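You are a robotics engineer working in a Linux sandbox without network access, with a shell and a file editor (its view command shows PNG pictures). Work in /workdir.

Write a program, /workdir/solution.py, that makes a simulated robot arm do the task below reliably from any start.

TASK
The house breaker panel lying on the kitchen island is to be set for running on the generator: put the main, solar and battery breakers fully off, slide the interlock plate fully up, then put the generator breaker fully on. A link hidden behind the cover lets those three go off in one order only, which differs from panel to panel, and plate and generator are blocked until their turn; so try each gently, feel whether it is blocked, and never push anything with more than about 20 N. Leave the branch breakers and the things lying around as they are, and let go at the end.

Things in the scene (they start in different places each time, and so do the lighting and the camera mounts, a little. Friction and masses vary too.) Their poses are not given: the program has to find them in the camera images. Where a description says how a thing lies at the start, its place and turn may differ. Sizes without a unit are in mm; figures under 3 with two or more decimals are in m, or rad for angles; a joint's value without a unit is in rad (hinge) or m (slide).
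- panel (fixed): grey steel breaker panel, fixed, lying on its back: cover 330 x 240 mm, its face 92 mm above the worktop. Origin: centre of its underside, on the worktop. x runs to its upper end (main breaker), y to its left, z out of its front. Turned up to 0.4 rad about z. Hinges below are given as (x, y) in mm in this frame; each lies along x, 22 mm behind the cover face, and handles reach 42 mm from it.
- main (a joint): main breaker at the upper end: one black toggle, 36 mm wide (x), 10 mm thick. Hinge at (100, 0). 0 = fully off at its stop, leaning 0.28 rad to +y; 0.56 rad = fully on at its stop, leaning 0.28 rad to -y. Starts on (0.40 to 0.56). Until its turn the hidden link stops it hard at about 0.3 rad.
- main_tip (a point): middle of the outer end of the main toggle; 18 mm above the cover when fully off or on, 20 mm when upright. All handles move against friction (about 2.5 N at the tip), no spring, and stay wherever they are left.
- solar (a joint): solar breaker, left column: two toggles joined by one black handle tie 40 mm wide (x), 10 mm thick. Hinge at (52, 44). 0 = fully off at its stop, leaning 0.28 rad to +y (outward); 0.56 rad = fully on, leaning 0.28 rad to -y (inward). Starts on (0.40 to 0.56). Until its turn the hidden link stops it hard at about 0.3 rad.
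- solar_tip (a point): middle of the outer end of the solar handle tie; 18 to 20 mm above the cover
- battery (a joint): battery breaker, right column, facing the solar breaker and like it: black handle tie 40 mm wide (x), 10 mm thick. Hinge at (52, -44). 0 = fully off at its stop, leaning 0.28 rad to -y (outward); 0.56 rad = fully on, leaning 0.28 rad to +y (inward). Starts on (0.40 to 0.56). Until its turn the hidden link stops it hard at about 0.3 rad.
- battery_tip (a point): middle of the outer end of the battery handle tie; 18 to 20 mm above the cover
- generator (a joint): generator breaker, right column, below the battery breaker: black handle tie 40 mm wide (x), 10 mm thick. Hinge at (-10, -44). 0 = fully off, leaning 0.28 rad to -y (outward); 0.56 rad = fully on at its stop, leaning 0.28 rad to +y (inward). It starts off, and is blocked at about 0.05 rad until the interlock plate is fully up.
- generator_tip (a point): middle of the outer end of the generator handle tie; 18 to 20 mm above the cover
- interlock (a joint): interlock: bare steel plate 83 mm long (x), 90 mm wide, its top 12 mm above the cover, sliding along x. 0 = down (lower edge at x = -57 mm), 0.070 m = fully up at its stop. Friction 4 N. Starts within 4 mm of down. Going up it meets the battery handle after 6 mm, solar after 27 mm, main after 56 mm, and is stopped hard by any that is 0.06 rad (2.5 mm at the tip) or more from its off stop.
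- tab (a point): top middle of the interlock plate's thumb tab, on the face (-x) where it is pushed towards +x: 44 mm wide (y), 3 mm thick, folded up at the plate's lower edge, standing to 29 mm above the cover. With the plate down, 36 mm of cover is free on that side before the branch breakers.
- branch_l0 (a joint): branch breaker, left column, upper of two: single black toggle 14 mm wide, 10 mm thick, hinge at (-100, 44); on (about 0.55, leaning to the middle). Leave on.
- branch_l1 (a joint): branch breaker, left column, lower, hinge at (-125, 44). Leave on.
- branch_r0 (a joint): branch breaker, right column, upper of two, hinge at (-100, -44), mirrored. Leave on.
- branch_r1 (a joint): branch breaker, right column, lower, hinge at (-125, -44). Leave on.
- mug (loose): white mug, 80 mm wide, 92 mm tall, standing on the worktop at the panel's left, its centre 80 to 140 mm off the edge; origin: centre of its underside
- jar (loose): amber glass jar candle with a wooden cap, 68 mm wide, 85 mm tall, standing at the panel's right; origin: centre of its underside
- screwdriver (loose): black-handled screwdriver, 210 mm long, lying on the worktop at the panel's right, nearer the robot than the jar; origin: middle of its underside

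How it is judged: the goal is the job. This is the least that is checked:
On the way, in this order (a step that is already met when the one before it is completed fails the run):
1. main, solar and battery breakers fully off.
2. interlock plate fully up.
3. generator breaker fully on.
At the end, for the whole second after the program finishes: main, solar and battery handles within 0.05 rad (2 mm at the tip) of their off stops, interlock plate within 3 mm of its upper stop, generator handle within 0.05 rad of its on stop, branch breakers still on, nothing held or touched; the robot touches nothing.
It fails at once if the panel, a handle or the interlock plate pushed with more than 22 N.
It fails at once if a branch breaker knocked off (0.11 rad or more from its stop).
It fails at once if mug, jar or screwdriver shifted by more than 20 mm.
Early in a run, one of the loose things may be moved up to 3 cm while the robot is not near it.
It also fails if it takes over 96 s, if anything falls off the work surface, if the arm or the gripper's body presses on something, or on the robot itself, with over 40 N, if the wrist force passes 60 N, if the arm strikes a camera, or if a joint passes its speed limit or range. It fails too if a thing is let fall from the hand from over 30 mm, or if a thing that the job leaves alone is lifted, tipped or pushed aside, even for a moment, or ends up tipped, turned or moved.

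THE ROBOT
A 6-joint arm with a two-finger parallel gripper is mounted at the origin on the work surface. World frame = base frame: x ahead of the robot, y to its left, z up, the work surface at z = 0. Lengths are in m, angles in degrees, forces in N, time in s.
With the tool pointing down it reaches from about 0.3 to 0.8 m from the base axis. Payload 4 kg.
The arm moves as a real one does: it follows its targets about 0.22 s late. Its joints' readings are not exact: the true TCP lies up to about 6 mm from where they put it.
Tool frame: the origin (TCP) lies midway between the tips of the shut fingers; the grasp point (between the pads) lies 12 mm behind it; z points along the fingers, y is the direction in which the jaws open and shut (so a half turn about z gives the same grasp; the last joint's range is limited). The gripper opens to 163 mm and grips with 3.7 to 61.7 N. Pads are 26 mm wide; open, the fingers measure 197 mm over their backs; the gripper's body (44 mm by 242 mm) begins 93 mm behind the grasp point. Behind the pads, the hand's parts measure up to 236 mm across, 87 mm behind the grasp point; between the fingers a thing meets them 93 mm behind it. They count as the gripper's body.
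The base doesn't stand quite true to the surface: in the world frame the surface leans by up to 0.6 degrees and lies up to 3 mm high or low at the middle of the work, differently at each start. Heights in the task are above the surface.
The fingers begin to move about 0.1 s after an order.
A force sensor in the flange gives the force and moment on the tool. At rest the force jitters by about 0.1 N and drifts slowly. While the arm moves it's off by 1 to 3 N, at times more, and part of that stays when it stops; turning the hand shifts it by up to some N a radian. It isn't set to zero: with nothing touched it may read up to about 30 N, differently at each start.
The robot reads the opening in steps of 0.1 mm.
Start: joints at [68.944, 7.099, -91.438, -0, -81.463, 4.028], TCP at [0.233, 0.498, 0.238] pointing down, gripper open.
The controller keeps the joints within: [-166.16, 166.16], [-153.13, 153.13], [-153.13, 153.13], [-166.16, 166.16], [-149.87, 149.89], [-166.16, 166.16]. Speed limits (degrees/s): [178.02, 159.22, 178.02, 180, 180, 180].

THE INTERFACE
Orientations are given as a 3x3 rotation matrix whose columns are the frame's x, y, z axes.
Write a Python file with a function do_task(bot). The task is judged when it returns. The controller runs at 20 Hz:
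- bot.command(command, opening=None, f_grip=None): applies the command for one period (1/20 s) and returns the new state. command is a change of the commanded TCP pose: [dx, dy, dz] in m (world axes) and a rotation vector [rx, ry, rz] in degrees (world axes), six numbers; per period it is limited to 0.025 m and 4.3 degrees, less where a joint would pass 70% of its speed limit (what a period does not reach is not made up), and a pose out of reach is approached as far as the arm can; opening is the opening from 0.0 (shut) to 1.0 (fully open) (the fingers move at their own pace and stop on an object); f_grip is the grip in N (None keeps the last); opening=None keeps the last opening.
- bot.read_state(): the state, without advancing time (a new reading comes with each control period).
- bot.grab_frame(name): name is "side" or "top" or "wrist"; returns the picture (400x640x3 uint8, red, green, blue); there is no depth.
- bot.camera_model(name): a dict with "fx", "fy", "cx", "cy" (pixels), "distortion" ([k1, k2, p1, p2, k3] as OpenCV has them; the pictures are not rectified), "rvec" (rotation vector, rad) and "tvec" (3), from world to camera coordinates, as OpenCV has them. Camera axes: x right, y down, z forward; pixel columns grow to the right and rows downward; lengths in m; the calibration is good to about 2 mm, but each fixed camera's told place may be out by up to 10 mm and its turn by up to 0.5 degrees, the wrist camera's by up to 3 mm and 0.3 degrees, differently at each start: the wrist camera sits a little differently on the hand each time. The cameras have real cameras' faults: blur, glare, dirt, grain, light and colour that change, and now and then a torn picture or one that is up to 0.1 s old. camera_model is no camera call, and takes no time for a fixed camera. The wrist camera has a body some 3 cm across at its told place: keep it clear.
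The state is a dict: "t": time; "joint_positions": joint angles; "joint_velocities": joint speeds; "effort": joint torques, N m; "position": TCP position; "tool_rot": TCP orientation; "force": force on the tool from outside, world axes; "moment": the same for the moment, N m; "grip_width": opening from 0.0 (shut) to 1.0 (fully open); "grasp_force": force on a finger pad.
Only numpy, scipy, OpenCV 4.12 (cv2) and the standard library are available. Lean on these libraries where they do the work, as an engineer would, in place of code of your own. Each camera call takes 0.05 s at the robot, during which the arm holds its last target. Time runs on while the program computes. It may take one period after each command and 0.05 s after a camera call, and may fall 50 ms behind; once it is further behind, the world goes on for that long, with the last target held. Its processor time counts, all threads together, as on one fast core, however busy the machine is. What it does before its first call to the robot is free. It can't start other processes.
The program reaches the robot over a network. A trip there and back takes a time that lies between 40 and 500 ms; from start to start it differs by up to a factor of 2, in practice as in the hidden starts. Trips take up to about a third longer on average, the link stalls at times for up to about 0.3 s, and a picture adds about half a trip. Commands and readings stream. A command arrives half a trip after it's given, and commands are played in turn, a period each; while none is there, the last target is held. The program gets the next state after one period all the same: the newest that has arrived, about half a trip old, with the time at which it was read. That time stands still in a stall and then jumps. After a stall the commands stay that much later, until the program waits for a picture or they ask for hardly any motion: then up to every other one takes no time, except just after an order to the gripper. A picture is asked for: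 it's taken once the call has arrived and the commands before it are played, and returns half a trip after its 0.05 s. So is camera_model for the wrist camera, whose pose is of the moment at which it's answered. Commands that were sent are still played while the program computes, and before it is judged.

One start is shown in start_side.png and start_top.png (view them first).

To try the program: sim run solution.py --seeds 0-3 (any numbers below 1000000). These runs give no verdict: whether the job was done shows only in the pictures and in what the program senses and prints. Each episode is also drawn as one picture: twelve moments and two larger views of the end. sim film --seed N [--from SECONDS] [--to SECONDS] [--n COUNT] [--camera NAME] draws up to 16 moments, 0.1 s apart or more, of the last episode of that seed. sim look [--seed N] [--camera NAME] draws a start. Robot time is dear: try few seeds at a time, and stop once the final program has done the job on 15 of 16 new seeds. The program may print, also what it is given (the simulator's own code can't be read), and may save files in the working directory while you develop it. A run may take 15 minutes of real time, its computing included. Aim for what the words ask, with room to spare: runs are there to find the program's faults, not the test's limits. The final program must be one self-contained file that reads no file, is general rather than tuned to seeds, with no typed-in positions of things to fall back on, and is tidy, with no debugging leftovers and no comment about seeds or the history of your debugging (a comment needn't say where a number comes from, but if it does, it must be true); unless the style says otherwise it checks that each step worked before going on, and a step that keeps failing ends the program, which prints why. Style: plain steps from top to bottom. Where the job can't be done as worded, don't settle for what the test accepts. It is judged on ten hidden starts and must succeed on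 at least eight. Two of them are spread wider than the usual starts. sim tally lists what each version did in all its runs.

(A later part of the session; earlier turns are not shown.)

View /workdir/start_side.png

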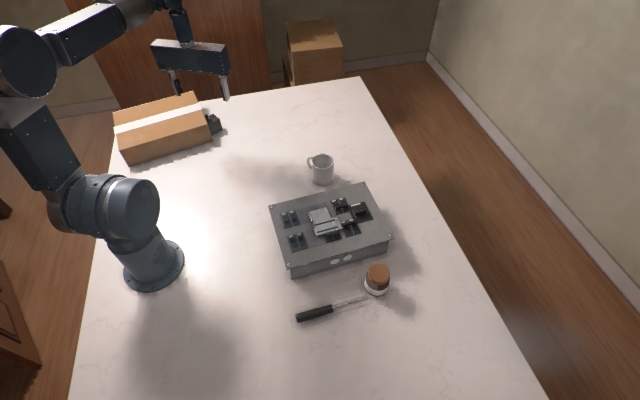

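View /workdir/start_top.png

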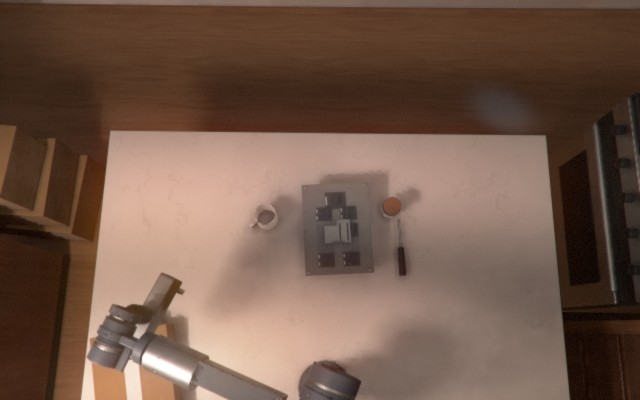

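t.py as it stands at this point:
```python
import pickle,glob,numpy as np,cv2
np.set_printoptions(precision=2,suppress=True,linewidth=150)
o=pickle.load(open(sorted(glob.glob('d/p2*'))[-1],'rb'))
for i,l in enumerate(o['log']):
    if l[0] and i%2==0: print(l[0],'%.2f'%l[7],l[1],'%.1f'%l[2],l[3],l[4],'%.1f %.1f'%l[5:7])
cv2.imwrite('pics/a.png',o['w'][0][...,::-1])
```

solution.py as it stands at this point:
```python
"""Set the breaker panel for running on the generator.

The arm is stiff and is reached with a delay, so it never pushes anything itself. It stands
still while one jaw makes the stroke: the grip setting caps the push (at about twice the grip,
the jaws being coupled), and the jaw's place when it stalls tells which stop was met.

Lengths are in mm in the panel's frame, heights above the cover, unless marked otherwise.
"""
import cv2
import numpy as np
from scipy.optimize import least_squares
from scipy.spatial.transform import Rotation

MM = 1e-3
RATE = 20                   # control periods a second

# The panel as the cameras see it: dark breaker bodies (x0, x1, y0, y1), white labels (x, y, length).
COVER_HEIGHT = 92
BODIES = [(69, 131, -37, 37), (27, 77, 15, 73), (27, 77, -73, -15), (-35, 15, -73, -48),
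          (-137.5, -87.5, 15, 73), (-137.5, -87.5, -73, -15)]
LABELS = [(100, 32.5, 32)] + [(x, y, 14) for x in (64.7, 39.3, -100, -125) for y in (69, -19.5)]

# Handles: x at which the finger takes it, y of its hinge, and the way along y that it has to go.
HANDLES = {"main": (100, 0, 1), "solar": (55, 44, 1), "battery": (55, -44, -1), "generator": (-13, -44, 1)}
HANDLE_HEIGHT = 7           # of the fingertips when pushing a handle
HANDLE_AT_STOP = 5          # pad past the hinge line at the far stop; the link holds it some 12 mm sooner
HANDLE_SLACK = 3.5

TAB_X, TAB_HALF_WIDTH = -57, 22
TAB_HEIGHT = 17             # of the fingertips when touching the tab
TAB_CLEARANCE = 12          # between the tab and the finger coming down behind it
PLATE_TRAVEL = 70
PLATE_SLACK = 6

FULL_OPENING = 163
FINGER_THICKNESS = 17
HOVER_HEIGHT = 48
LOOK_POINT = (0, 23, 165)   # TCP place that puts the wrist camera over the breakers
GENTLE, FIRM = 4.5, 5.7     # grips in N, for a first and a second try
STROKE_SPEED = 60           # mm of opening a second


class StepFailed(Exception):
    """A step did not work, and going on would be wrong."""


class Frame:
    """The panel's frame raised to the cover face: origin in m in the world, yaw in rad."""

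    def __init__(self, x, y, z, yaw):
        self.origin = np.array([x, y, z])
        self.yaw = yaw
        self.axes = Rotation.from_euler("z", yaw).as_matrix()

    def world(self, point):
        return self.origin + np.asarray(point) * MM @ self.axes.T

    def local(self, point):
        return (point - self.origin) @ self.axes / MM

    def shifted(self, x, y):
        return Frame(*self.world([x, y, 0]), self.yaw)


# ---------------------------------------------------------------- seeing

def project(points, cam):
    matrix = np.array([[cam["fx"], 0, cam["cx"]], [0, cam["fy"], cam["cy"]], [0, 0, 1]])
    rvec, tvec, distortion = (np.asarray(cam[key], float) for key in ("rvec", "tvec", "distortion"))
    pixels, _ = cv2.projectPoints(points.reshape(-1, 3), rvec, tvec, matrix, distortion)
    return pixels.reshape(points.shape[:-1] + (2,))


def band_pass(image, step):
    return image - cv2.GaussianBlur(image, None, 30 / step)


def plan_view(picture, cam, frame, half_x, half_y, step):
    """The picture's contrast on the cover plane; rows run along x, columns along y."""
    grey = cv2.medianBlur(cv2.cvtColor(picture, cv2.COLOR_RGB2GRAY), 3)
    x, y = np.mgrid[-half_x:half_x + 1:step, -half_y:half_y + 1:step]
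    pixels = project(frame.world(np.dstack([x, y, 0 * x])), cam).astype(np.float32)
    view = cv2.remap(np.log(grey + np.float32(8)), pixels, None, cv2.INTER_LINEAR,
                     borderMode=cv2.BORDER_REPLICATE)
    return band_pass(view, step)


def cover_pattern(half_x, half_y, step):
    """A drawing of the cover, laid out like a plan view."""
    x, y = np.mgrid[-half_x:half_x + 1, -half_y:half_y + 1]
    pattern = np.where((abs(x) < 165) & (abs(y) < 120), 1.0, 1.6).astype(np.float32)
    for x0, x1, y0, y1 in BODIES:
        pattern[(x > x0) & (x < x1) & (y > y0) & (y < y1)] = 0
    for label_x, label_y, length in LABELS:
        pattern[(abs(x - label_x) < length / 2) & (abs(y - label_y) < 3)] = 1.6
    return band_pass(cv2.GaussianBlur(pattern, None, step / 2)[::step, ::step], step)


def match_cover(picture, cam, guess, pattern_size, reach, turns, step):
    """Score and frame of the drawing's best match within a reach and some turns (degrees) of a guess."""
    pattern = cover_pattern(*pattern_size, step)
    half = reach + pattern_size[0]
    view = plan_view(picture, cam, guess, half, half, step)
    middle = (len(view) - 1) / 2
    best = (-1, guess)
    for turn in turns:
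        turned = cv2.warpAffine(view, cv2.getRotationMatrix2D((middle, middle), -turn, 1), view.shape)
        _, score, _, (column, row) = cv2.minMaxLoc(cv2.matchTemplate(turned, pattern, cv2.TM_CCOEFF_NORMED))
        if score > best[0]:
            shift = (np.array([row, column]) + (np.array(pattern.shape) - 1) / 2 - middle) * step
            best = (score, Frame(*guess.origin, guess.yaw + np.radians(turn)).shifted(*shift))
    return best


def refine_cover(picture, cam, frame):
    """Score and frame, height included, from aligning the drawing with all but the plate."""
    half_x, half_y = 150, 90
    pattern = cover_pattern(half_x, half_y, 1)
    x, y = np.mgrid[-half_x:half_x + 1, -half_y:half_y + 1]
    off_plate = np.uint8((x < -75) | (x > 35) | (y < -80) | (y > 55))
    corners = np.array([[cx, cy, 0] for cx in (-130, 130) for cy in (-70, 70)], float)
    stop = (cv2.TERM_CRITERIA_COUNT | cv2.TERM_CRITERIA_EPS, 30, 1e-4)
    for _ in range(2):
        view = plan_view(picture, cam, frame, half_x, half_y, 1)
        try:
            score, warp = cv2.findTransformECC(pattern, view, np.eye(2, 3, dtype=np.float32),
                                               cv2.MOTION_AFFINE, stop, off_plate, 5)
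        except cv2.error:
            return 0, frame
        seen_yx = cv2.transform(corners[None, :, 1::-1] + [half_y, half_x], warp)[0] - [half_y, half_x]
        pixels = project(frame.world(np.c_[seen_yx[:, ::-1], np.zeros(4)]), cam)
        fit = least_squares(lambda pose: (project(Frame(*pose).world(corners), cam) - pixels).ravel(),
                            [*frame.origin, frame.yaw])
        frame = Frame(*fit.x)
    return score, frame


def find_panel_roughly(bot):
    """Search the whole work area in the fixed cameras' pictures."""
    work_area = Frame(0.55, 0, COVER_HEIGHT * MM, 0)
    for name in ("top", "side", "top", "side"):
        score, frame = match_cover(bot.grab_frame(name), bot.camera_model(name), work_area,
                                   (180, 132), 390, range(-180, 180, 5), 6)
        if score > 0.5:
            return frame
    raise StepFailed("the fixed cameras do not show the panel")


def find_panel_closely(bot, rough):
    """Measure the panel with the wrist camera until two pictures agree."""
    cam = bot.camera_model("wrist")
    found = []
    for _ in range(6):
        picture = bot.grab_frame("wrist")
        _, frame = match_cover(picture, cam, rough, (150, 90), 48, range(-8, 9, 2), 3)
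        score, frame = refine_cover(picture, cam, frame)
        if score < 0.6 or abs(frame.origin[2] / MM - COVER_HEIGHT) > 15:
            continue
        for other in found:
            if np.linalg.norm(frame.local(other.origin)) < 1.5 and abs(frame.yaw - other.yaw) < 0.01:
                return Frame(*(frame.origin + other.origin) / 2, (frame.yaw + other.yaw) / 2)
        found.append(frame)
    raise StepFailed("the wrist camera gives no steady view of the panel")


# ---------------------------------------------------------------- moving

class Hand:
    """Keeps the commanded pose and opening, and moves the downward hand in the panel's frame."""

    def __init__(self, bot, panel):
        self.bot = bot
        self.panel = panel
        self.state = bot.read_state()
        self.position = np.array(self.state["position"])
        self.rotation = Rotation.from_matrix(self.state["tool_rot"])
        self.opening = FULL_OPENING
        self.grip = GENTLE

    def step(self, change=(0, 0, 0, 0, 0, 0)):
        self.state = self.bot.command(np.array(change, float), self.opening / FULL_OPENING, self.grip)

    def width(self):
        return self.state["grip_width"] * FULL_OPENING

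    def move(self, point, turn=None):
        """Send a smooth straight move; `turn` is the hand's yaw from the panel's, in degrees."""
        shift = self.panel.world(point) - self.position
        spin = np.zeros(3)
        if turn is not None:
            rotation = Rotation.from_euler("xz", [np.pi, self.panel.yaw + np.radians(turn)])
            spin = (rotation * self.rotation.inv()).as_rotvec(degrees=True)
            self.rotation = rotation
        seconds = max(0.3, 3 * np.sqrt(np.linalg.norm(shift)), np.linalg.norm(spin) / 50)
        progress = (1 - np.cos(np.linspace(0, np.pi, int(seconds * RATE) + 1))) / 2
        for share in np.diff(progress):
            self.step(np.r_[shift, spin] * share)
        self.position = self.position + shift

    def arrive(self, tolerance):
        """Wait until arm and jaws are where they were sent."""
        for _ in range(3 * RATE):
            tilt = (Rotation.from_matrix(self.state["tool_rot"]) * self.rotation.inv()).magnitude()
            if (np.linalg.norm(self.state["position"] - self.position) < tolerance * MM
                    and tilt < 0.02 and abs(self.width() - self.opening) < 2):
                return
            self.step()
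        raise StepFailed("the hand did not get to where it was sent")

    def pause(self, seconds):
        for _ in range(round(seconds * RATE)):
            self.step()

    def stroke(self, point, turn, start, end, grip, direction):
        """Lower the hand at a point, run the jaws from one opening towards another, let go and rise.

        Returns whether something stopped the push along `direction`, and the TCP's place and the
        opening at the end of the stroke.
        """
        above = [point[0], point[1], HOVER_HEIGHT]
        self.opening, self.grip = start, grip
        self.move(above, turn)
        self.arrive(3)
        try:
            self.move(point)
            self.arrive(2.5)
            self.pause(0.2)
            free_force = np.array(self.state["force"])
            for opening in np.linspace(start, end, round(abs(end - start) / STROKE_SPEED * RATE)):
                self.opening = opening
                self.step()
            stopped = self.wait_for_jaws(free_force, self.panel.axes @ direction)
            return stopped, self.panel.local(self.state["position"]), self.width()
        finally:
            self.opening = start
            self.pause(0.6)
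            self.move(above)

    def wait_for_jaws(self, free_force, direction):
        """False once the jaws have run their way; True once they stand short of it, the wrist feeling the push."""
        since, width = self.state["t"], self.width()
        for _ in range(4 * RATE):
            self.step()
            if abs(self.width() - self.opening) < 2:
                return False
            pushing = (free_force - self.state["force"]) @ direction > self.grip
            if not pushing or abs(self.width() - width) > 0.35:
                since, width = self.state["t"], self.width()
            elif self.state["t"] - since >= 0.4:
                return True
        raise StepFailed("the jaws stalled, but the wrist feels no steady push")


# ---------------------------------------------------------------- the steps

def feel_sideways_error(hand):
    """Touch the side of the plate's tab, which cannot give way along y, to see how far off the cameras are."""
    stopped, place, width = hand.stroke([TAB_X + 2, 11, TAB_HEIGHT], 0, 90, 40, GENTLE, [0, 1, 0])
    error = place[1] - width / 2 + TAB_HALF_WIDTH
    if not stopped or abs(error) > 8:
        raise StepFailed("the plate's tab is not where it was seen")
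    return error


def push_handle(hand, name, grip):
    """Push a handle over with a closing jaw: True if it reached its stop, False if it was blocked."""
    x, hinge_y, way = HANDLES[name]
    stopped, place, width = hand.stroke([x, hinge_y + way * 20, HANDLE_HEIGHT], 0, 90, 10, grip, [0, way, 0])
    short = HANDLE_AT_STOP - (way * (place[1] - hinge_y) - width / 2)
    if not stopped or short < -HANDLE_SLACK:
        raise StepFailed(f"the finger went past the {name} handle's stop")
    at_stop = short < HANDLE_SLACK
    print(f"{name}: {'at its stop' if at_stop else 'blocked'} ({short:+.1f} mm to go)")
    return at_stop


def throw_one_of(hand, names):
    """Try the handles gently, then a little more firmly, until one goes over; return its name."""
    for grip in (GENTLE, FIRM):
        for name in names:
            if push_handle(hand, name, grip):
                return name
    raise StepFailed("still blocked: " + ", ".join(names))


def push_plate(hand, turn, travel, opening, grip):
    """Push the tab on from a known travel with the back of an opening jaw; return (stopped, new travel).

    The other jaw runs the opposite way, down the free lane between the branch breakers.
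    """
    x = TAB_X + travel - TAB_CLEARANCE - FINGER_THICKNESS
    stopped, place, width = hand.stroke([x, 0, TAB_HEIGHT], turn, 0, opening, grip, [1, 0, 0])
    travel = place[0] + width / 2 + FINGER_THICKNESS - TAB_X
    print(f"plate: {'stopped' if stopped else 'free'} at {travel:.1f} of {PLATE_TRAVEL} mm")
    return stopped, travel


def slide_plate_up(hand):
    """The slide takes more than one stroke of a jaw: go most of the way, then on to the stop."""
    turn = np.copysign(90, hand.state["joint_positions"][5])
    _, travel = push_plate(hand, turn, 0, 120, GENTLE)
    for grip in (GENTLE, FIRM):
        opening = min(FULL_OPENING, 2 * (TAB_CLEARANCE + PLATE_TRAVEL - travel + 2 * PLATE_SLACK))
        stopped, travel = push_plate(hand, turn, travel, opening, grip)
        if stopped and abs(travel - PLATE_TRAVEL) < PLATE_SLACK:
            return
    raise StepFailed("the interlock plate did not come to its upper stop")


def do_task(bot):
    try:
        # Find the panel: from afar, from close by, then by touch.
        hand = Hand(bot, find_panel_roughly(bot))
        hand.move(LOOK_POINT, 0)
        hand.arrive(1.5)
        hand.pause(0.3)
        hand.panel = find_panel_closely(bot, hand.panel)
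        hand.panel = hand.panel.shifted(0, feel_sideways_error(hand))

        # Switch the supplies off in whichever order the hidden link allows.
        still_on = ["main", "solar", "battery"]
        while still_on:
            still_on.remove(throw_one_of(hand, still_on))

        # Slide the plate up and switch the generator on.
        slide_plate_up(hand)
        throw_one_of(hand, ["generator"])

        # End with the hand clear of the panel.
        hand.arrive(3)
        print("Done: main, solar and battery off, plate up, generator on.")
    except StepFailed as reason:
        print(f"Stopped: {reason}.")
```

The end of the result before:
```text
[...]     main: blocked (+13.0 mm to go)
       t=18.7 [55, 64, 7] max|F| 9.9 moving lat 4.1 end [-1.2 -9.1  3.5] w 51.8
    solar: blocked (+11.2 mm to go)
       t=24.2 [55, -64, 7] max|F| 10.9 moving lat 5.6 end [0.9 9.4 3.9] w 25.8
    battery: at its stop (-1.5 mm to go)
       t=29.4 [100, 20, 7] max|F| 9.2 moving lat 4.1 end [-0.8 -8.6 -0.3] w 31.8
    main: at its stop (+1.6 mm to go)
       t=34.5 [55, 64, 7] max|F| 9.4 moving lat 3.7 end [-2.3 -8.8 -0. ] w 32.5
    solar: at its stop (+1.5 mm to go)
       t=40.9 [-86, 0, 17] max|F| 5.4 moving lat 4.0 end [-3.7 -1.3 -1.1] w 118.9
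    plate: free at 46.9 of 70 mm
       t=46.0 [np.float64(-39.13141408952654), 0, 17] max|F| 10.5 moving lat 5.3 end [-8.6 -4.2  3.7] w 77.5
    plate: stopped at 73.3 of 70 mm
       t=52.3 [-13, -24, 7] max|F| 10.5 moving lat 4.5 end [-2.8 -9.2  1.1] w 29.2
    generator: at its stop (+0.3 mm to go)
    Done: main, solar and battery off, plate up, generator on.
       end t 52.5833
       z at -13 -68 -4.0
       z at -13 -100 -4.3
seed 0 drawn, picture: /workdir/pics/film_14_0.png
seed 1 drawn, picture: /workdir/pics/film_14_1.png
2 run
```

```bash
cd /workdir; sim run solution.py --seeds 100-107
```

```text
seed 100: ran (43.26 s, 0.17 s of it while the program computed)
  peaks (forces smoothed over 0.04 s; joint_speed as a share of its limit): {'wrist_N': 10.83, 'joint_speed': 0.41}
  printed:
    main: at its stop (+1.7 mm to go)
    solar: at its stop (+1.6 mm to go)
    battery: at its stop (-0.2 mm to go)
    plate: free at 47.0 of 70 mm
    plate: stopped at 72.2 of 70 mm
    generator: at its stop (+1.2 mm to go)
    Done: main, solar and battery off, plate up, generator on.
seed 101: ran (44.49 s, 0.12 s of it while the program computed)
  peaks (forces smoothed over 0.04 s; joint_speed as a share of its limit): {'wrist_N': 12.31, 'joint_speed': 0.45}
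  printed:
    main: at its stop (+1.9 mm to go)
    solar: at its stop (+1.6 mm to go)
    battery: at its stop (-0.5 mm to go)
    plate: free at 47.3 of 70 mm
    plate: stopped at 72.5 of 70 mm
    generator: at its stop (+0.8 mm to go)
    Done: main, solar and battery off, plate up, generator on.
seed 102: ran (54.45 s, 0.12 s of it while the program computed)
  peaks (forces smoothed over 0.04 s; joint_speed as a share of its limit): {'wrist_N': 12.92, 'joint_speed': 0.4}
  printed:
    main: blocked (+11.2 mm to go)
    solar: at its stop (+1.6 mm to go)
    main: blocked (+11.2 mm to go)
    battery: at its stop (+0.2 mm to go)
    main: at its stop (+1.6 mm to go)
    plate: free at 46.7 of 70 mm
    plate: stopped at 69.2 of 70 mm
    generator: at its stop (+1.0 mm to go)
    Done: main, solar and battery off, plate up, generator on.
seed 103: ran (49.41 s, 0.12 s of it while the program computed)
  peaks (forces smoothed over 0.04 s; joint_speed as a share of its limit): {'wrist_N': 11.57, 'joint_speed': 0.42}
  printed:
    main: at its stop (+2.0 mm to go)
    solar: blocked (+12.1 mm to go)
    battery: at its stop (-0.9 mm to go)
    solar: at its stop (+1.7 mm to go)
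    plate: free at 47.0 of 70 mm
    plate: stopped at 73.2 of 70 mm
    generator: at its stop (+0.8 mm to go)
    Done: main, solar and battery off, plate up, generator on.
seed 104: ran (44.31 s, 0.13 s of it while the program computed)
  peaks (forces smoothed over 0.04 s; joint_speed as a share of its limit): {'wrist_N': 10.9, 'joint_speed': 0.41}
  printed:
    main: at its stop (+0.6 mm to go)
    solar: at its stop (+0.8 mm to go)
    battery: at its stop (-0.4 mm to go)
    plate: free at 46.9 of 70 mm
    plate: stopped at 72.4 of 70 mm
    generator: at its stop (+0.4 mm to go)
    Done: main, solar and battery off, plate up, generator on.
seed 105: ran (50.02 s, 0.12 s of it while the program computed)
  peaks (forces smoothed over 0.04 s; joint_speed as a share of its limit): {'wrist_N': 11.19, 'joint_speed': 0.45}
  printed:
    main: at its stop (+1.4 mm to go)
    solar: blocked (+12.7 mm to go)
    battery: at its stop (-1.5 mm to go)
    solar: at its stop (+1.2 mm to go)
    plate: free at 46.9 of 70 mm
    plate: stopped at 70.7 of 70 mm
    generator: at its stop (+0.2 mm to go)
    Done: main, solar and battery off, plate up, generator on.
seed 106: ran (54.57 s, 0.06 s of it while the program computed)
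  peaks (forces smoothed over 0.04 s; joint_speed as a share of its limit): {'wrist_N': 12.33, 'joint_speed': 0.43}
  printed:
    main: blocked (+12.3 mm to go)
    solar: at its stop (+1.2 mm to go)
    main: blocked (+12.3 mm to go)
    battery: at its stop (-0.6 mm to go)
    main: at its stop (+1.2 mm to go)
    plate: free at 46.7 of 70 mm
    plate: stopped at 70.9 of 70 mm
    generator: at its stop (+0.1 mm to go)
    Done: main, solar and battery off, plate up, generator on.
seed 107: ran (53.46 s, 0.13 s of it while the program computed)
  peaks (forces smoothed over 0.04 s; joint_speed as a share of its limit): {'wrist_N': 11.1, 'joint_speed': 0.43}
  printed:
    main: blocked (+13.7 mm to go)
    solar: at its stop (+2.5 mm to go)
    main: blocked (+13.6 mm to go)
    battery: at its stop (-0.7 mm to go)
    main: at its stop (+2.8 mm to go)
    plate: free at 47.1 of 70 mm
    plate: stopped at 70.6 of 70 mm
    generator: at its stop (+1.4 mm to go)
    Done: main, solar and battery off, plate up, generator on.
seed 100 drawn, picture: /workdir/pics/film_22_100.png
seed 101 drawn, picture: /workdir/pics/film_22_101.png
seed 102 drawn, picture: /workdir/pics/film_22_102.png
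seed 103 drawn, picture: /workdir/pics/film_22_103.png
seed 104 drawn, picture: /workdir/pics/film_22_104.png
seed 105 drawn, picture: /workdir/pics/film_22_105.png
seed 106 drawn, picture: /workdir/pics/film_22_106.png
seed 107 drawn, picture: /workdir/pics/film_22_107.png
8 run
```

```bash
cd /workdir; sed -i 's/^HANDLE_AT_STOP = 5          #\(.*\)some 12 mm/HANDLE_AT_STOP = 4.3        #\1some 11 mm/; s/^HANDLE_SLACK = 3.5/HANDLE_SLACK = 4/' solution.py; grep -n "^HANDLE" solution.py; sim run solution.py --seeds 200-207 | grep -v "free at"
```

```text
24:HANDLES = {"main": (100, 0, 1), "solar": (55, 44, 1), "battery": (55, -44, -1), "generator": (-13, -44, 1)}
25:HANDLE_HEIGHT = 7           # of the fingertips when pushing a handle
26:HANDLE_AT_STOP = 4.3        # pad past the hinge line at the far stop; the link holds it some 11 mm sooner
27:HANDLE_SLACK = 4
seed 200: ran (49.13 s, 0.21 s of it while the program computed)
  peaks (forces smoothed over 0.04 s; joint_speed as a share of its limit): {'wrist_N': 12.52, 'joint_speed': 0.41}
  printed:
    main: blocked (+12.5 mm to go)
    solar: at its stop (+1.8 mm to go)
    main: at its stop (+2.3 mm to go)
    battery: at its stop (-1.3 mm to go)
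    plate: stopped at 69.7 of 70 mm
    generator: at its stop (+0.5 mm to go)
    Done: main, solar and battery off, plate up, generator on.
seed 201: ran (44.32 s, 0.17 s of it while the program computed)
  peaks (forces smoothed over 0.04 s; joint_speed as a share of its limit): {'wrist_N': 12.35, 'joint_speed': 0.44}
  printed:
    main: at its stop (+0.4 mm to go)
    solar: at its stop (+0.7 mm to go)
    battery: at its stop (-0.1 mm to go)
    plate: stopped at 71.3 of 70 mm
    generator: at its stop (-0.1 mm to go)
    Done: main, solar and battery off, plate up, generator on.
seed 202: ran (49.13 s, 0.12 s of it while the program computed)
  peaks (forces smoothed over 0.04 s; joint_speed as a share of its limit): {'wrist_N': 10.86, 'joint_speed': 0.43}
  printed:
    main: at its stop (+1.1 mm to go)
    solar: blocked (+11.7 mm to go)
    battery: at its stop (-1.3 mm to go)
    solar: at its stop (+1.0 mm to go)
    plate: stopped at 74.0 of 70 mm
    generator: at its stop (-0.0 mm to go)
    Done: main, solar and battery off, plate up, generator on.
seed 203: ran (60.2 s, 0.12 s of it while the program computed)
  peaks (forces smoothed over 0.04 s; joint_speed as a share of its limit): {'wrist_N': 12.3, 'joint_speed': 0.42}
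  printed:
    main: blocked (+12.1 mm to go)
    solar: blocked (+11.1 mm to go)
    battery: at its stop (-0.2 mm to go)
    main: blocked (+10.2 mm to go)
    solar: at its stop (+1.6 mm to go)
    main: at its stop (+1.7 mm to go)
    plate: stopped at 70.0 of 70 mm
    generator: at its stop (+0.9 mm to go)
    Done: main, solar and battery off, plate up, generator on.
seed 204: ran (48.68 s, 0.13 s of it while the program computed)
  peaks (forces smoothed over 0.04 s; joint_speed as a share of its limit): {'wrist_N': 11.84, 'joint_speed': 0.39}
  printed:
    main: blocked (+11.4 mm to go)
    solar: at its stop (+0.8 mm to go)
    main: at its stop (+0.8 mm to go)
    battery: at its stop (-1.1 mm to go)
    plate: stopped at 71.9 of 70 mm
    generator: at its stop (-0.1 mm to go)
    Done: main, solar and battery off, plate up, generator on.
seed 205: ran (60.08 s, 0.13 s of it while the program computed)
  peaks (forces smoothed over 0.04 s; joint_speed as a share of its limit): {'wrist_N': 12.58, 'joint_speed': 0.42}
  printed:
    main: blocked (+10.0 mm to go)
    solar: blocked (+11.6 mm to go)
    battery: at its stop (-1.0 mm to go)
    main: blocked (+9.6 mm to go)
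    solar: at its stop (-0.1 mm to go)
    main: at its stop (-0.2 mm to go)
    plate: stopped at 69.2 of 70 mm
    generator: at its stop (-0.7 mm to go)
    Done: main, solar and battery off, plate up, generator on.
seed 206: ran (44.1 s, 0.16 s of it while the program computed)
  peaks (forces smoothed over 0.04 s; joint_speed as a share of its limit): {'wrist_N': 12.51, 'joint_speed': 0.41}
  printed:
    main: at its stop (+2.8 mm to go)
    solar: at its stop (+2.3 mm to go)
    battery: at its stop (-1.2 mm to go)
    plate: stopped at 68.9 of 70 mm
    generator: at its stop (+0.9 mm to go)
    Done: main, solar and battery off, plate up, generator on.
seed 207: ran (55.17 s, 0.15 s of it while the program computed)
  peaks (forces smoothed over 0.04 s; joint_speed as a share of its limit): {'wrist_N': 11.88, 'joint_speed': 0.42}
  printed:
    main: blocked (+10.3 mm to go)
    solar: blocked (+9.2 mm to go)
    battery: at its stop (-0.7 mm to go)
    main: at its stop (-0.7 mm to go)
    solar: at its stop (-0.4 mm to go)
    plate: stopped at 69.0 of 70 mm
    generator: at its stop (-0.4 mm to go)
    Done: main, solar and battery off, plate up, generator on.
seed 200 drawn, picture: /workdir/pics/film_30_200.png
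seed 201 drawn, picture: /workdir/pics/film_30_201.png
seed 202 drawn, picture: /workdir/pics/film_30_202.png
seed 203 drawn, picture: /workdir/pics/film_30_203.png
seed 204 drawn, picture: /workdir/pics/film_30_204.png
seed 205 drawn, picture: /workdir/pics/film_30_205.png
seed 206 drawn, picture: /workdir/pics/film_30_206.png
seed 207 drawn, picture: /workdir/pics/film_30_207.png
8 run
```

```bash
cd /workdir; sim run solution.py --seeds 208-215 | grep -v "free at"; python3 - <<'E'
import cv2,glob,numpy as np
ims=[]
for s in range(200,216):
    im=cv2.imread(glob.glob(f'pics/film_*_{s}.png')[0]);c=im[675:,:600]
    c=(255*np.clip(c/np.percentile(c,99),0,1)**.65).astype('u1');c=cv2.resize(c,(480,360));cv2.putText(c,str(s),(5,40),0,.8,(0,0,255),2);ims.append(c)
cv2.imwrite('pics/a.png',np.vstack([np.hstack(ims[i:i+4]) for i in range(0,16,4)]))
E
sim tally
```

View /workdir/pics/a.png

```text
seed 208: ran (59.18 s, 0.13 s of it while the program computed)
  peaks (forces smoothed over 0.04 s; joint_speed as a share of its limit): {'wrist_N': 12.04, 'joint_speed': 0.41}
  printed:
    main: blocked (+10.5 mm to go)
    solar: blocked (+10.0 mm to go)
    battery: at its stop (-0.9 mm to go)
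    main: blocked (+8.9 mm to go)
    solar: at its stop (-0.6 mm to go)
    main: at its stop (-0.9 mm to go)
    plate: stopped at 69.6 of 70 mm
    generator: at its stop (-0.9 mm to go)
    Done: main, solar and battery off, plate up, generator on.
seed 209: ran (55.12 s, 0.12 s of it while the program computed)
  peaks (forces smoothed over 0.04 s; joint_speed as a share of its limit): {'wrist_N': 13.05, 'joint_speed': 0.41}
  printed:
    main: blocked (+11.5 mm to go)
    solar: blocked (+9.8 mm to go)
    battery: at its stop (-1.8 mm to go)
    main: at its stop (-0.3 mm to go)
    solar: at its stop (-0.4 mm to go)
    plate: stopped at 70.9 of 70 mm
    generator: at its stop (-0.5 mm to go)
    Done: main, solar and battery off, plate up, generator on.
seed 210: ran (49.44 s, 0.1 s of it while the program computed)
  peaks (forces smoothed over 0.04 s; joint_speed as a share of its limit): {'wrist_N': 11.09, 'joint_speed': 0.43}
  printed:
    main: at its stop (+1.2 mm to go)
    solar: blocked (+12.3 mm to go)
    battery: at its stop (-1.7 mm to go)
    solar: at its stop (+1.0 mm to go)
    plate: stopped at 73.1 of 70 mm
    generator: at its stop (+0.1 mm to go)
    Done: main, solar and battery off, plate up, generator on.
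seed 211: ran (54.77 s, 0.12 s of it while the program computed)
  peaks (forces smoothed over 0.04 s; joint_speed as a share of its limit): {'wrist_N': 10.97, 'joint_speed': 0.43}
  printed:
    main: blocked (+11.2 mm to go)
    solar: at its stop (+1.1 mm to go)
    main: blocked (+11.3 mm to go)
    battery: at its stop (-1.4 mm to go)
    main: at its stop (+1.1 mm to go)
    plate: stopped at 70.4 of 70 mm
    generator: at its stop (-0.1 mm to go)
    Done: main, solar and battery off, plate up, generator on.
seed 212: ran (48.79 s, 0.13 s of it while the program computed)
  peaks (forces smoothed over 0.04 s; joint_speed as a share of its limit): {'wrist_N': 10.81, 'joint_speed': 0.43}
  printed:
    main: at its stop (+1.1 mm to go)
    solar: blocked (+11.3 mm to go)
    battery: at its stop (-2.0 mm to go)
    solar: at its stop (+0.8 mm to go)
    plate: stopped at 75.5 of 70 mm
    generator: at its stop (-0.3 mm to go)
    Done: main, solar and battery off, plate up, generator on.
seed 213: ran (58.75 s, 0.14 s of it while the program computed)
  peaks (forces smoothed over 0.04 s; joint_speed as a share of its limit): {'wrist_N': 12.58, 'joint_speed': 0.43}
  printed:
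    main: blocked (+10.7 mm to go)
    solar: blocked (+10.3 mm to go)
    battery: at its stop (-0.4 mm to go)
    main: blocked (+9.3 mm to go)
    solar: at its stop (+0.2 mm to go)
    main: at its stop (+0.1 mm to go)
    plate: stopped at 71.6 of 70 mm
    generator: at its stop (-0.3 mm to go)
    Done: main, solar and battery off, plate up, generator on.
seed 214: ran (55.44 s, 0.1 s of it while the program computed)
  peaks (forces smoothed over 0.04 s; joint_speed as a share of its limit): {'wrist_N': 12.52, 'joint_speed': 0.45}
  printed:
    main: blocked (+10.5 mm to go)
    solar: blocked (+9.7 mm to go)
    battery: at its stop (-0.6 mm to go)
    main: at its stop (+0.6 mm to go)
    solar: at its stop (+0.7 mm to go)
    plate: stopped at 70.7 of 70 mm
    generator: at its stop (-0.3 mm to go)
    Done: main, solar and battery off, plate up, generator on.
seed 215: ran (54.23 s, 0.12 s of it while the program computed)
  peaks (forces smoothed over 0.04 s; joint_speed as a share of its limit): {'wrist_N': 11.06, 'joint_speed': 0.43}
  printed:
    main: blocked (+11.2 mm to go)
    solar: at its stop (+0.6 mm to go)
    main: blocked (+11.1 mm to go)
    battery: at its stop (-1.8 mm to go)
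    main: at its stop (+0.6 mm to go)
    plate: stopped at 72.3 of 70 mm
    generator: at its stop (-0.2 mm to go)
    Done: main, solar and battery off, plate up, generator on.
seed 208 drawn, picture: /workdir/pics/film_38_208.png
seed 209 drawn, picture: /workdir/pics/film_38_209.png
seed 210 drawn, picture: /workdir/pics/film_38_210.png
seed 211 drawn, picture: /workdir/pics/film_38_211.png
seed 212 drawn, picture: /workdir/pics/film_38_212.png
seed 213 drawn, picture: /workdir/pics/film_38_213.png
seed 214 drawn, picture: /workdir/pics/film_38_214.png
seed 215 drawn, picture: /workdir/pics/film_38_215.png
8 run
version 1, probe0.py: 1 runs, on seeds 0; peak wrist force 0 N, highest fall 0 mm, largest shift of a thing to be left alone 0 mm
version 2, probe1.py: 4 runs, on seeds 0-3; peak wrist force 1 N, highest fall 0 mm, largest shift of a thing to be left alone 0 mm
version 3, probe2.py: 1 runs, on seeds 4; peak wrist force 16 N, highest fall 0 mm, largest shift of a thing to be left alone 0 mm
version 4, dev.py: 2 runs, on seeds 0-1; peak wrist force 13 N, highest fall 0 mm, largest shift of a thing to be left alone 0 mm
version 5, dev.py: 4 runs, on seeds 2-5; peak wrist force 16 N, highest fall 0 mm, largest shift of a thing to be left alone 0 mm
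version 6, dev.py: 2 runs, on seeds 0-1; peak wrist force 13 N, highest fall 0 mm, largest shift of a thing to be left alone 0 mm
version 7, solution.py: 8 runs, on seeds 100-107; peak wrist force 13 N, highest fall 0 mm, largest shift of a thing to be left alone 0 mm
version 8, solution.py as it stands: 16 runs, on seeds 200-215; peak wrist force 13 N, highest fall 0 mm, largest shift of a thing to be left alone 0 mm
```

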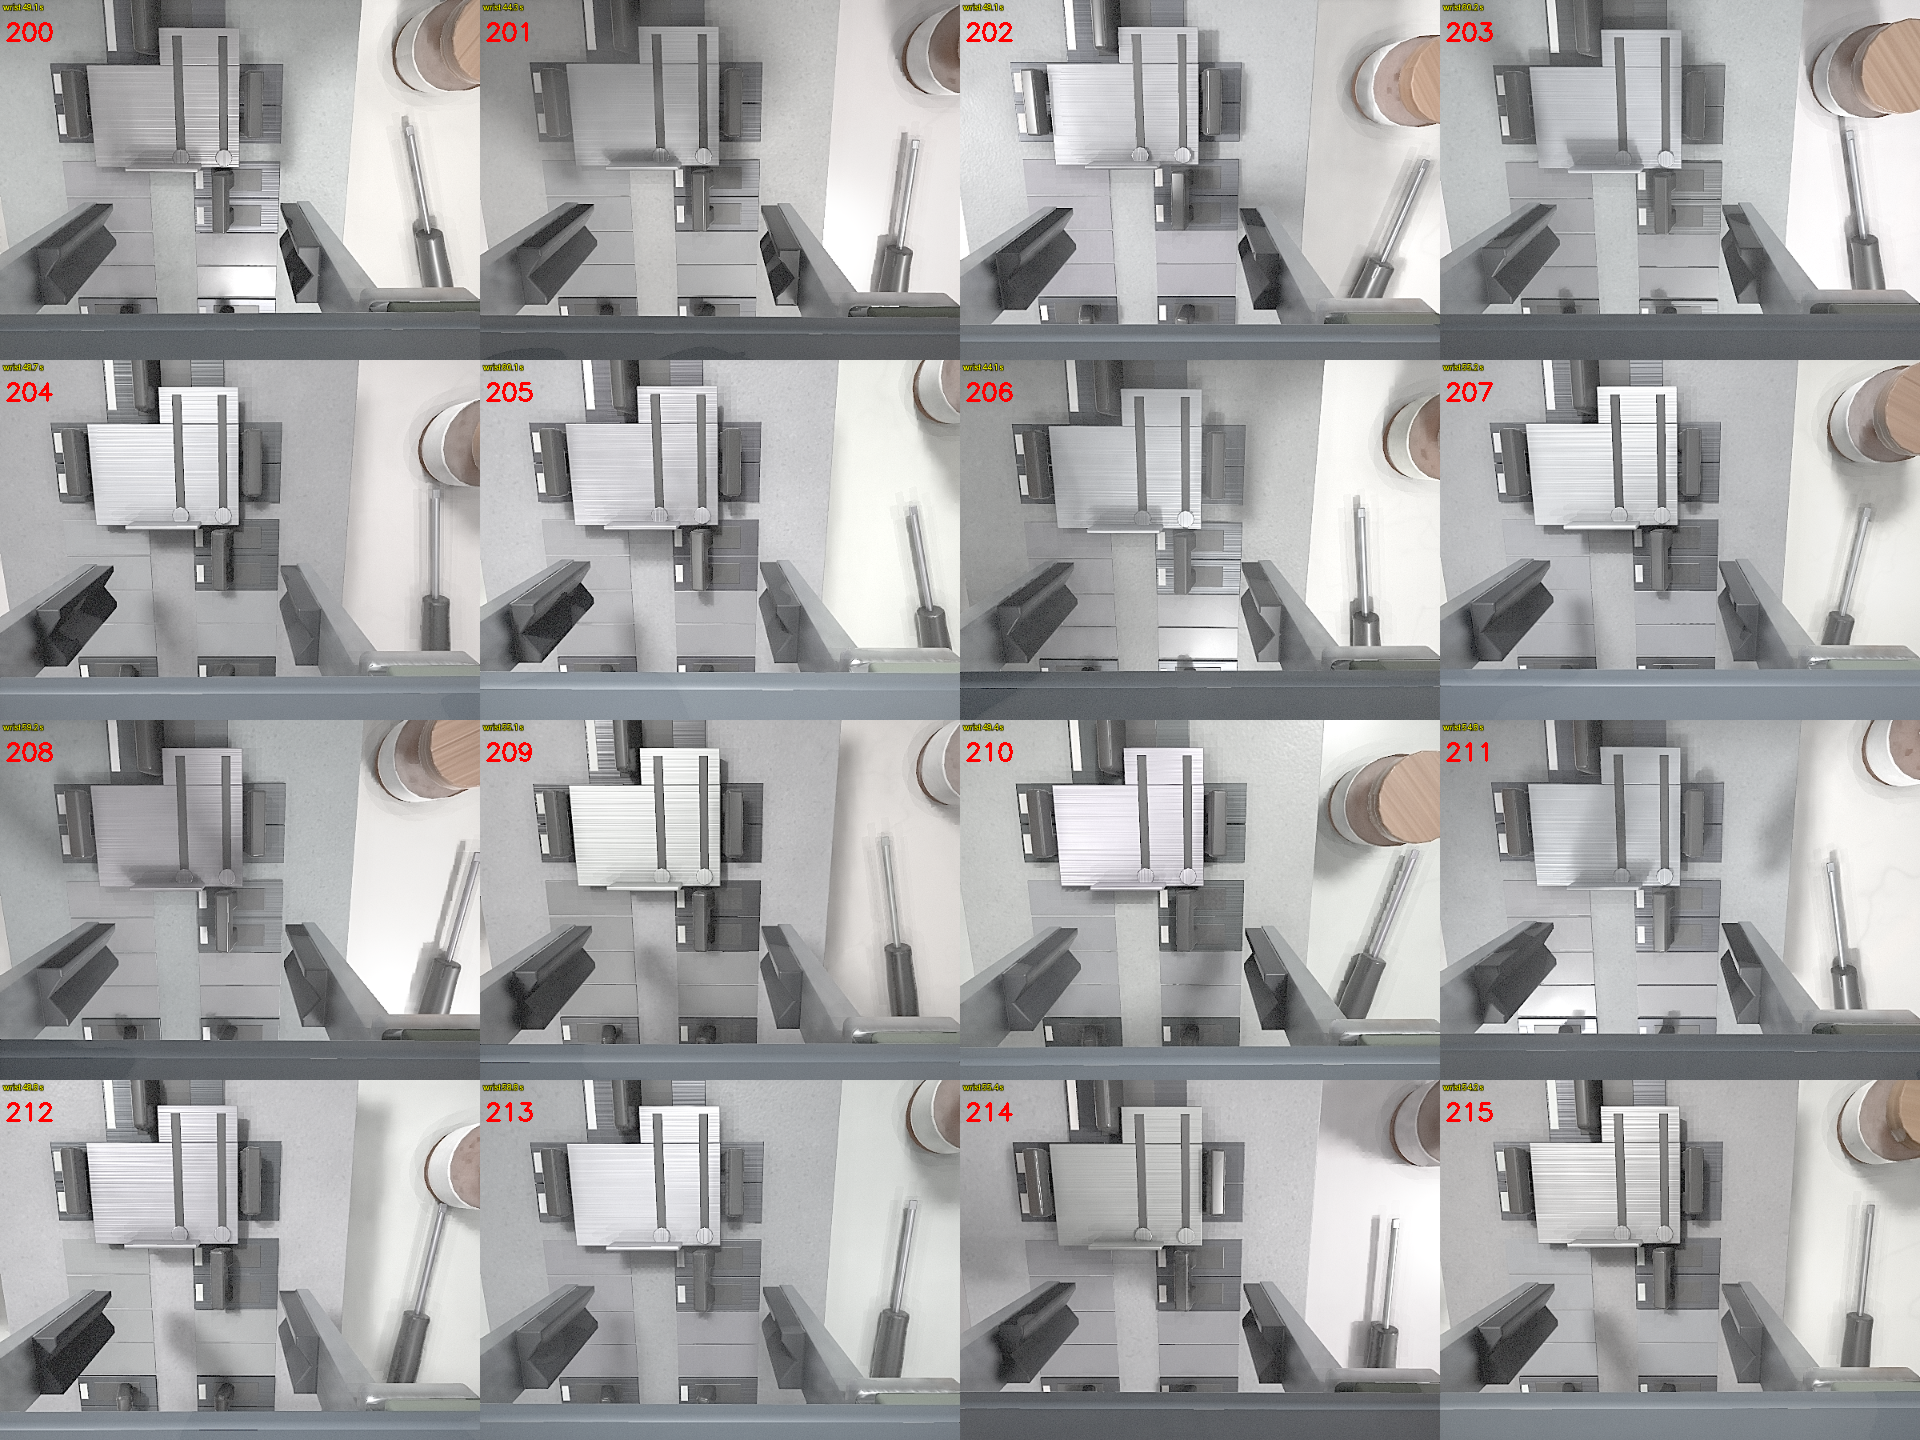

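```bash
cd /workdir; sed -i 's/if stopped and abs(travel - PLATE_TRAVEL) < PLATE_SLACK:/if stopped and travel > PLATE_TRAVEL - PLATE_SLACK:/' solution.py; sim run solution.py --seeds 300-301; rm -rf edit.py probe*.py vis.py t.py dev.py tail.py ends.py d __pycache__; sed -n 1,45p solution.py; grep -n "PLATE_SLACK" solution.py; python3 - <<'E'
import cv2,glob,numpy as np
cv2.imwrite('pics/a.png',np.hstack([cv2.imread(glob.glob(f'pics/film_*_{s}.png')[0])[675:,:600] for s in (300,301)]))
E
sim tally | tail -1
```

View /workdir/pics/a.png

```text
seed 300: ran (48.34 s, 0.11 s of it while the program computed)
  peaks (forces smoothed over 0.04 s; joint_speed as a share of its limit): {'wrist_N': 13.17, 'joint_speed': 0.41}
  printed:
    main: blocked (+11.6 mm to go)
    solar: at its stop (+0.4 mm to go)
    main: at its stop (+0.4 mm to go)
    battery: at its stop (-0.9 mm to go)
    plate: free at 47.4 of 70 mm
    plate: stopped at 70.9 of 70 mm
    generator: at its stop (-0.1 mm to go)
    Done: main, solar and battery off, plate up, generator on.
seed 301: ran (54.29 s, 0.12 s of it while the program computed)
  peaks (forces smoothed over 0.04 s; joint_speed as a share of its limit): {'wrist_N': 10.42, 'joint_speed': 0.43}
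  printed:
    main: blocked (+11.2 mm to go)
    solar: at its stop (+0.6 mm to go)
    main: blocked (+11.1 mm to go)
    battery: at its stop (-1.5 mm to go)
    main: at its stop (+0.4 mm to go)
    plate: free at 47.0 of 70 mm
    plate: stopped at 73.1 of 70 mm
    generator: at its stop (-0.3 mm to go)
    Done: main, solar and battery off, plate up, generator on.
seed 300 drawn, picture: /workdir/pics/film_40_300.png
seed 301 drawn, picture: /workdir/pics/film_40_301.png
2 run
"""Set the breaker panel for running on the generator.

The arm is stiff and is reached with a delay, so it never pushes anything itself. It stands
still while one jaw makes the stroke: the grip setting caps the push (at about twice the grip,
the jaws being coupled), and the jaw's place when it stalls tells which stop was met.

Lengths are in mm in the panel's frame, heights above the cover, unless marked otherwise.
"""
import cv2
import numpy as np
from scipy.optimize import least_squares
from scipy.spatial.transform import Rotation

MM = 1e-3
RATE = 20                   # control periods a second

# The panel as the cameras see it: dark breaker bodies (x0, x1, y0, y1), white labels (x, y, length).
COVER_HEIGHT = 92
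BODIES = [(69, 131, -37, 37), (27, 77, 15, 73), (27, 77, -73, -15), (-35, 15, -73, -48),
          (-137.5, -87.5, 15, 73), (-137.5, -87.5, -73, -15)]
LABELS = [(100, 32.5, 32)] + [(x, y, 14) for x in (64.7, 39.3, -100, -125) for y in (69, -19.5)]

# Handles: x at which the finger takes it, y of its hinge, and the way along y that it has to go.
HANDLES = {"main": (100, 0, 1), "solar": (55, 44, 1), "battery": (55, -44, -1), "generator": (-13, -44, 1)}
HANDLE_HEIGHT = 7           # of the fingertips when pushing a handle
HANDLE_AT_STOP = 4.3        # pad past the hinge line at the far stop; the link holds it some 11 mm sooner
HANDLE_SLACK = 4

TAB_X, TAB_HALF_WIDTH = -57, 22
TAB_HEIGHT = 17             # of the fingertips when touching the tab
TAB_CLEARANCE = 12          # between the tab and the finger coming down behind it
PLATE_TRAVEL = 70
PLATE_SLACK = 6

FULL_OPENING = 163
FINGER_THICKNESS = 17
HOVER_HEIGHT = 48
LOOK_POINT = (0, 23, 165)   # TCP place that puts the wrist camera over the breakers
GENTLE, FIRM = 4.5, 5.7     # grips in N, for a first and a second try
STROKE_SPEED = 60           # mm of opening a second


class StepFailed(Exception):
    """A step did not work, and going on would be wrong."""

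33:PLATE_SLACK = 6
303:        opening = min(FULL_OPENING, 2 * (TAB_CLEARANCE + PLATE_TRAVEL - travel + 2 * PLATE_SLACK))
305:        if stopped and travel > PLATE_TRAVEL - PLATE_SLACK:
version 9, solution.py as it stands: 2 runs, on seeds 300-301; peak wrist force 13 N, highest fall 0 mm, largest shift of a thing to be left alone 0 mm
```

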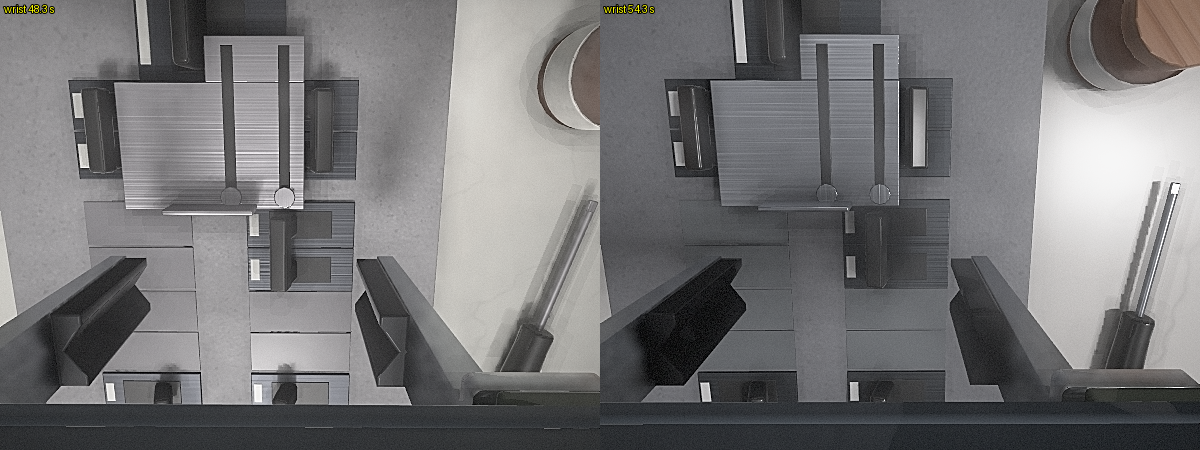

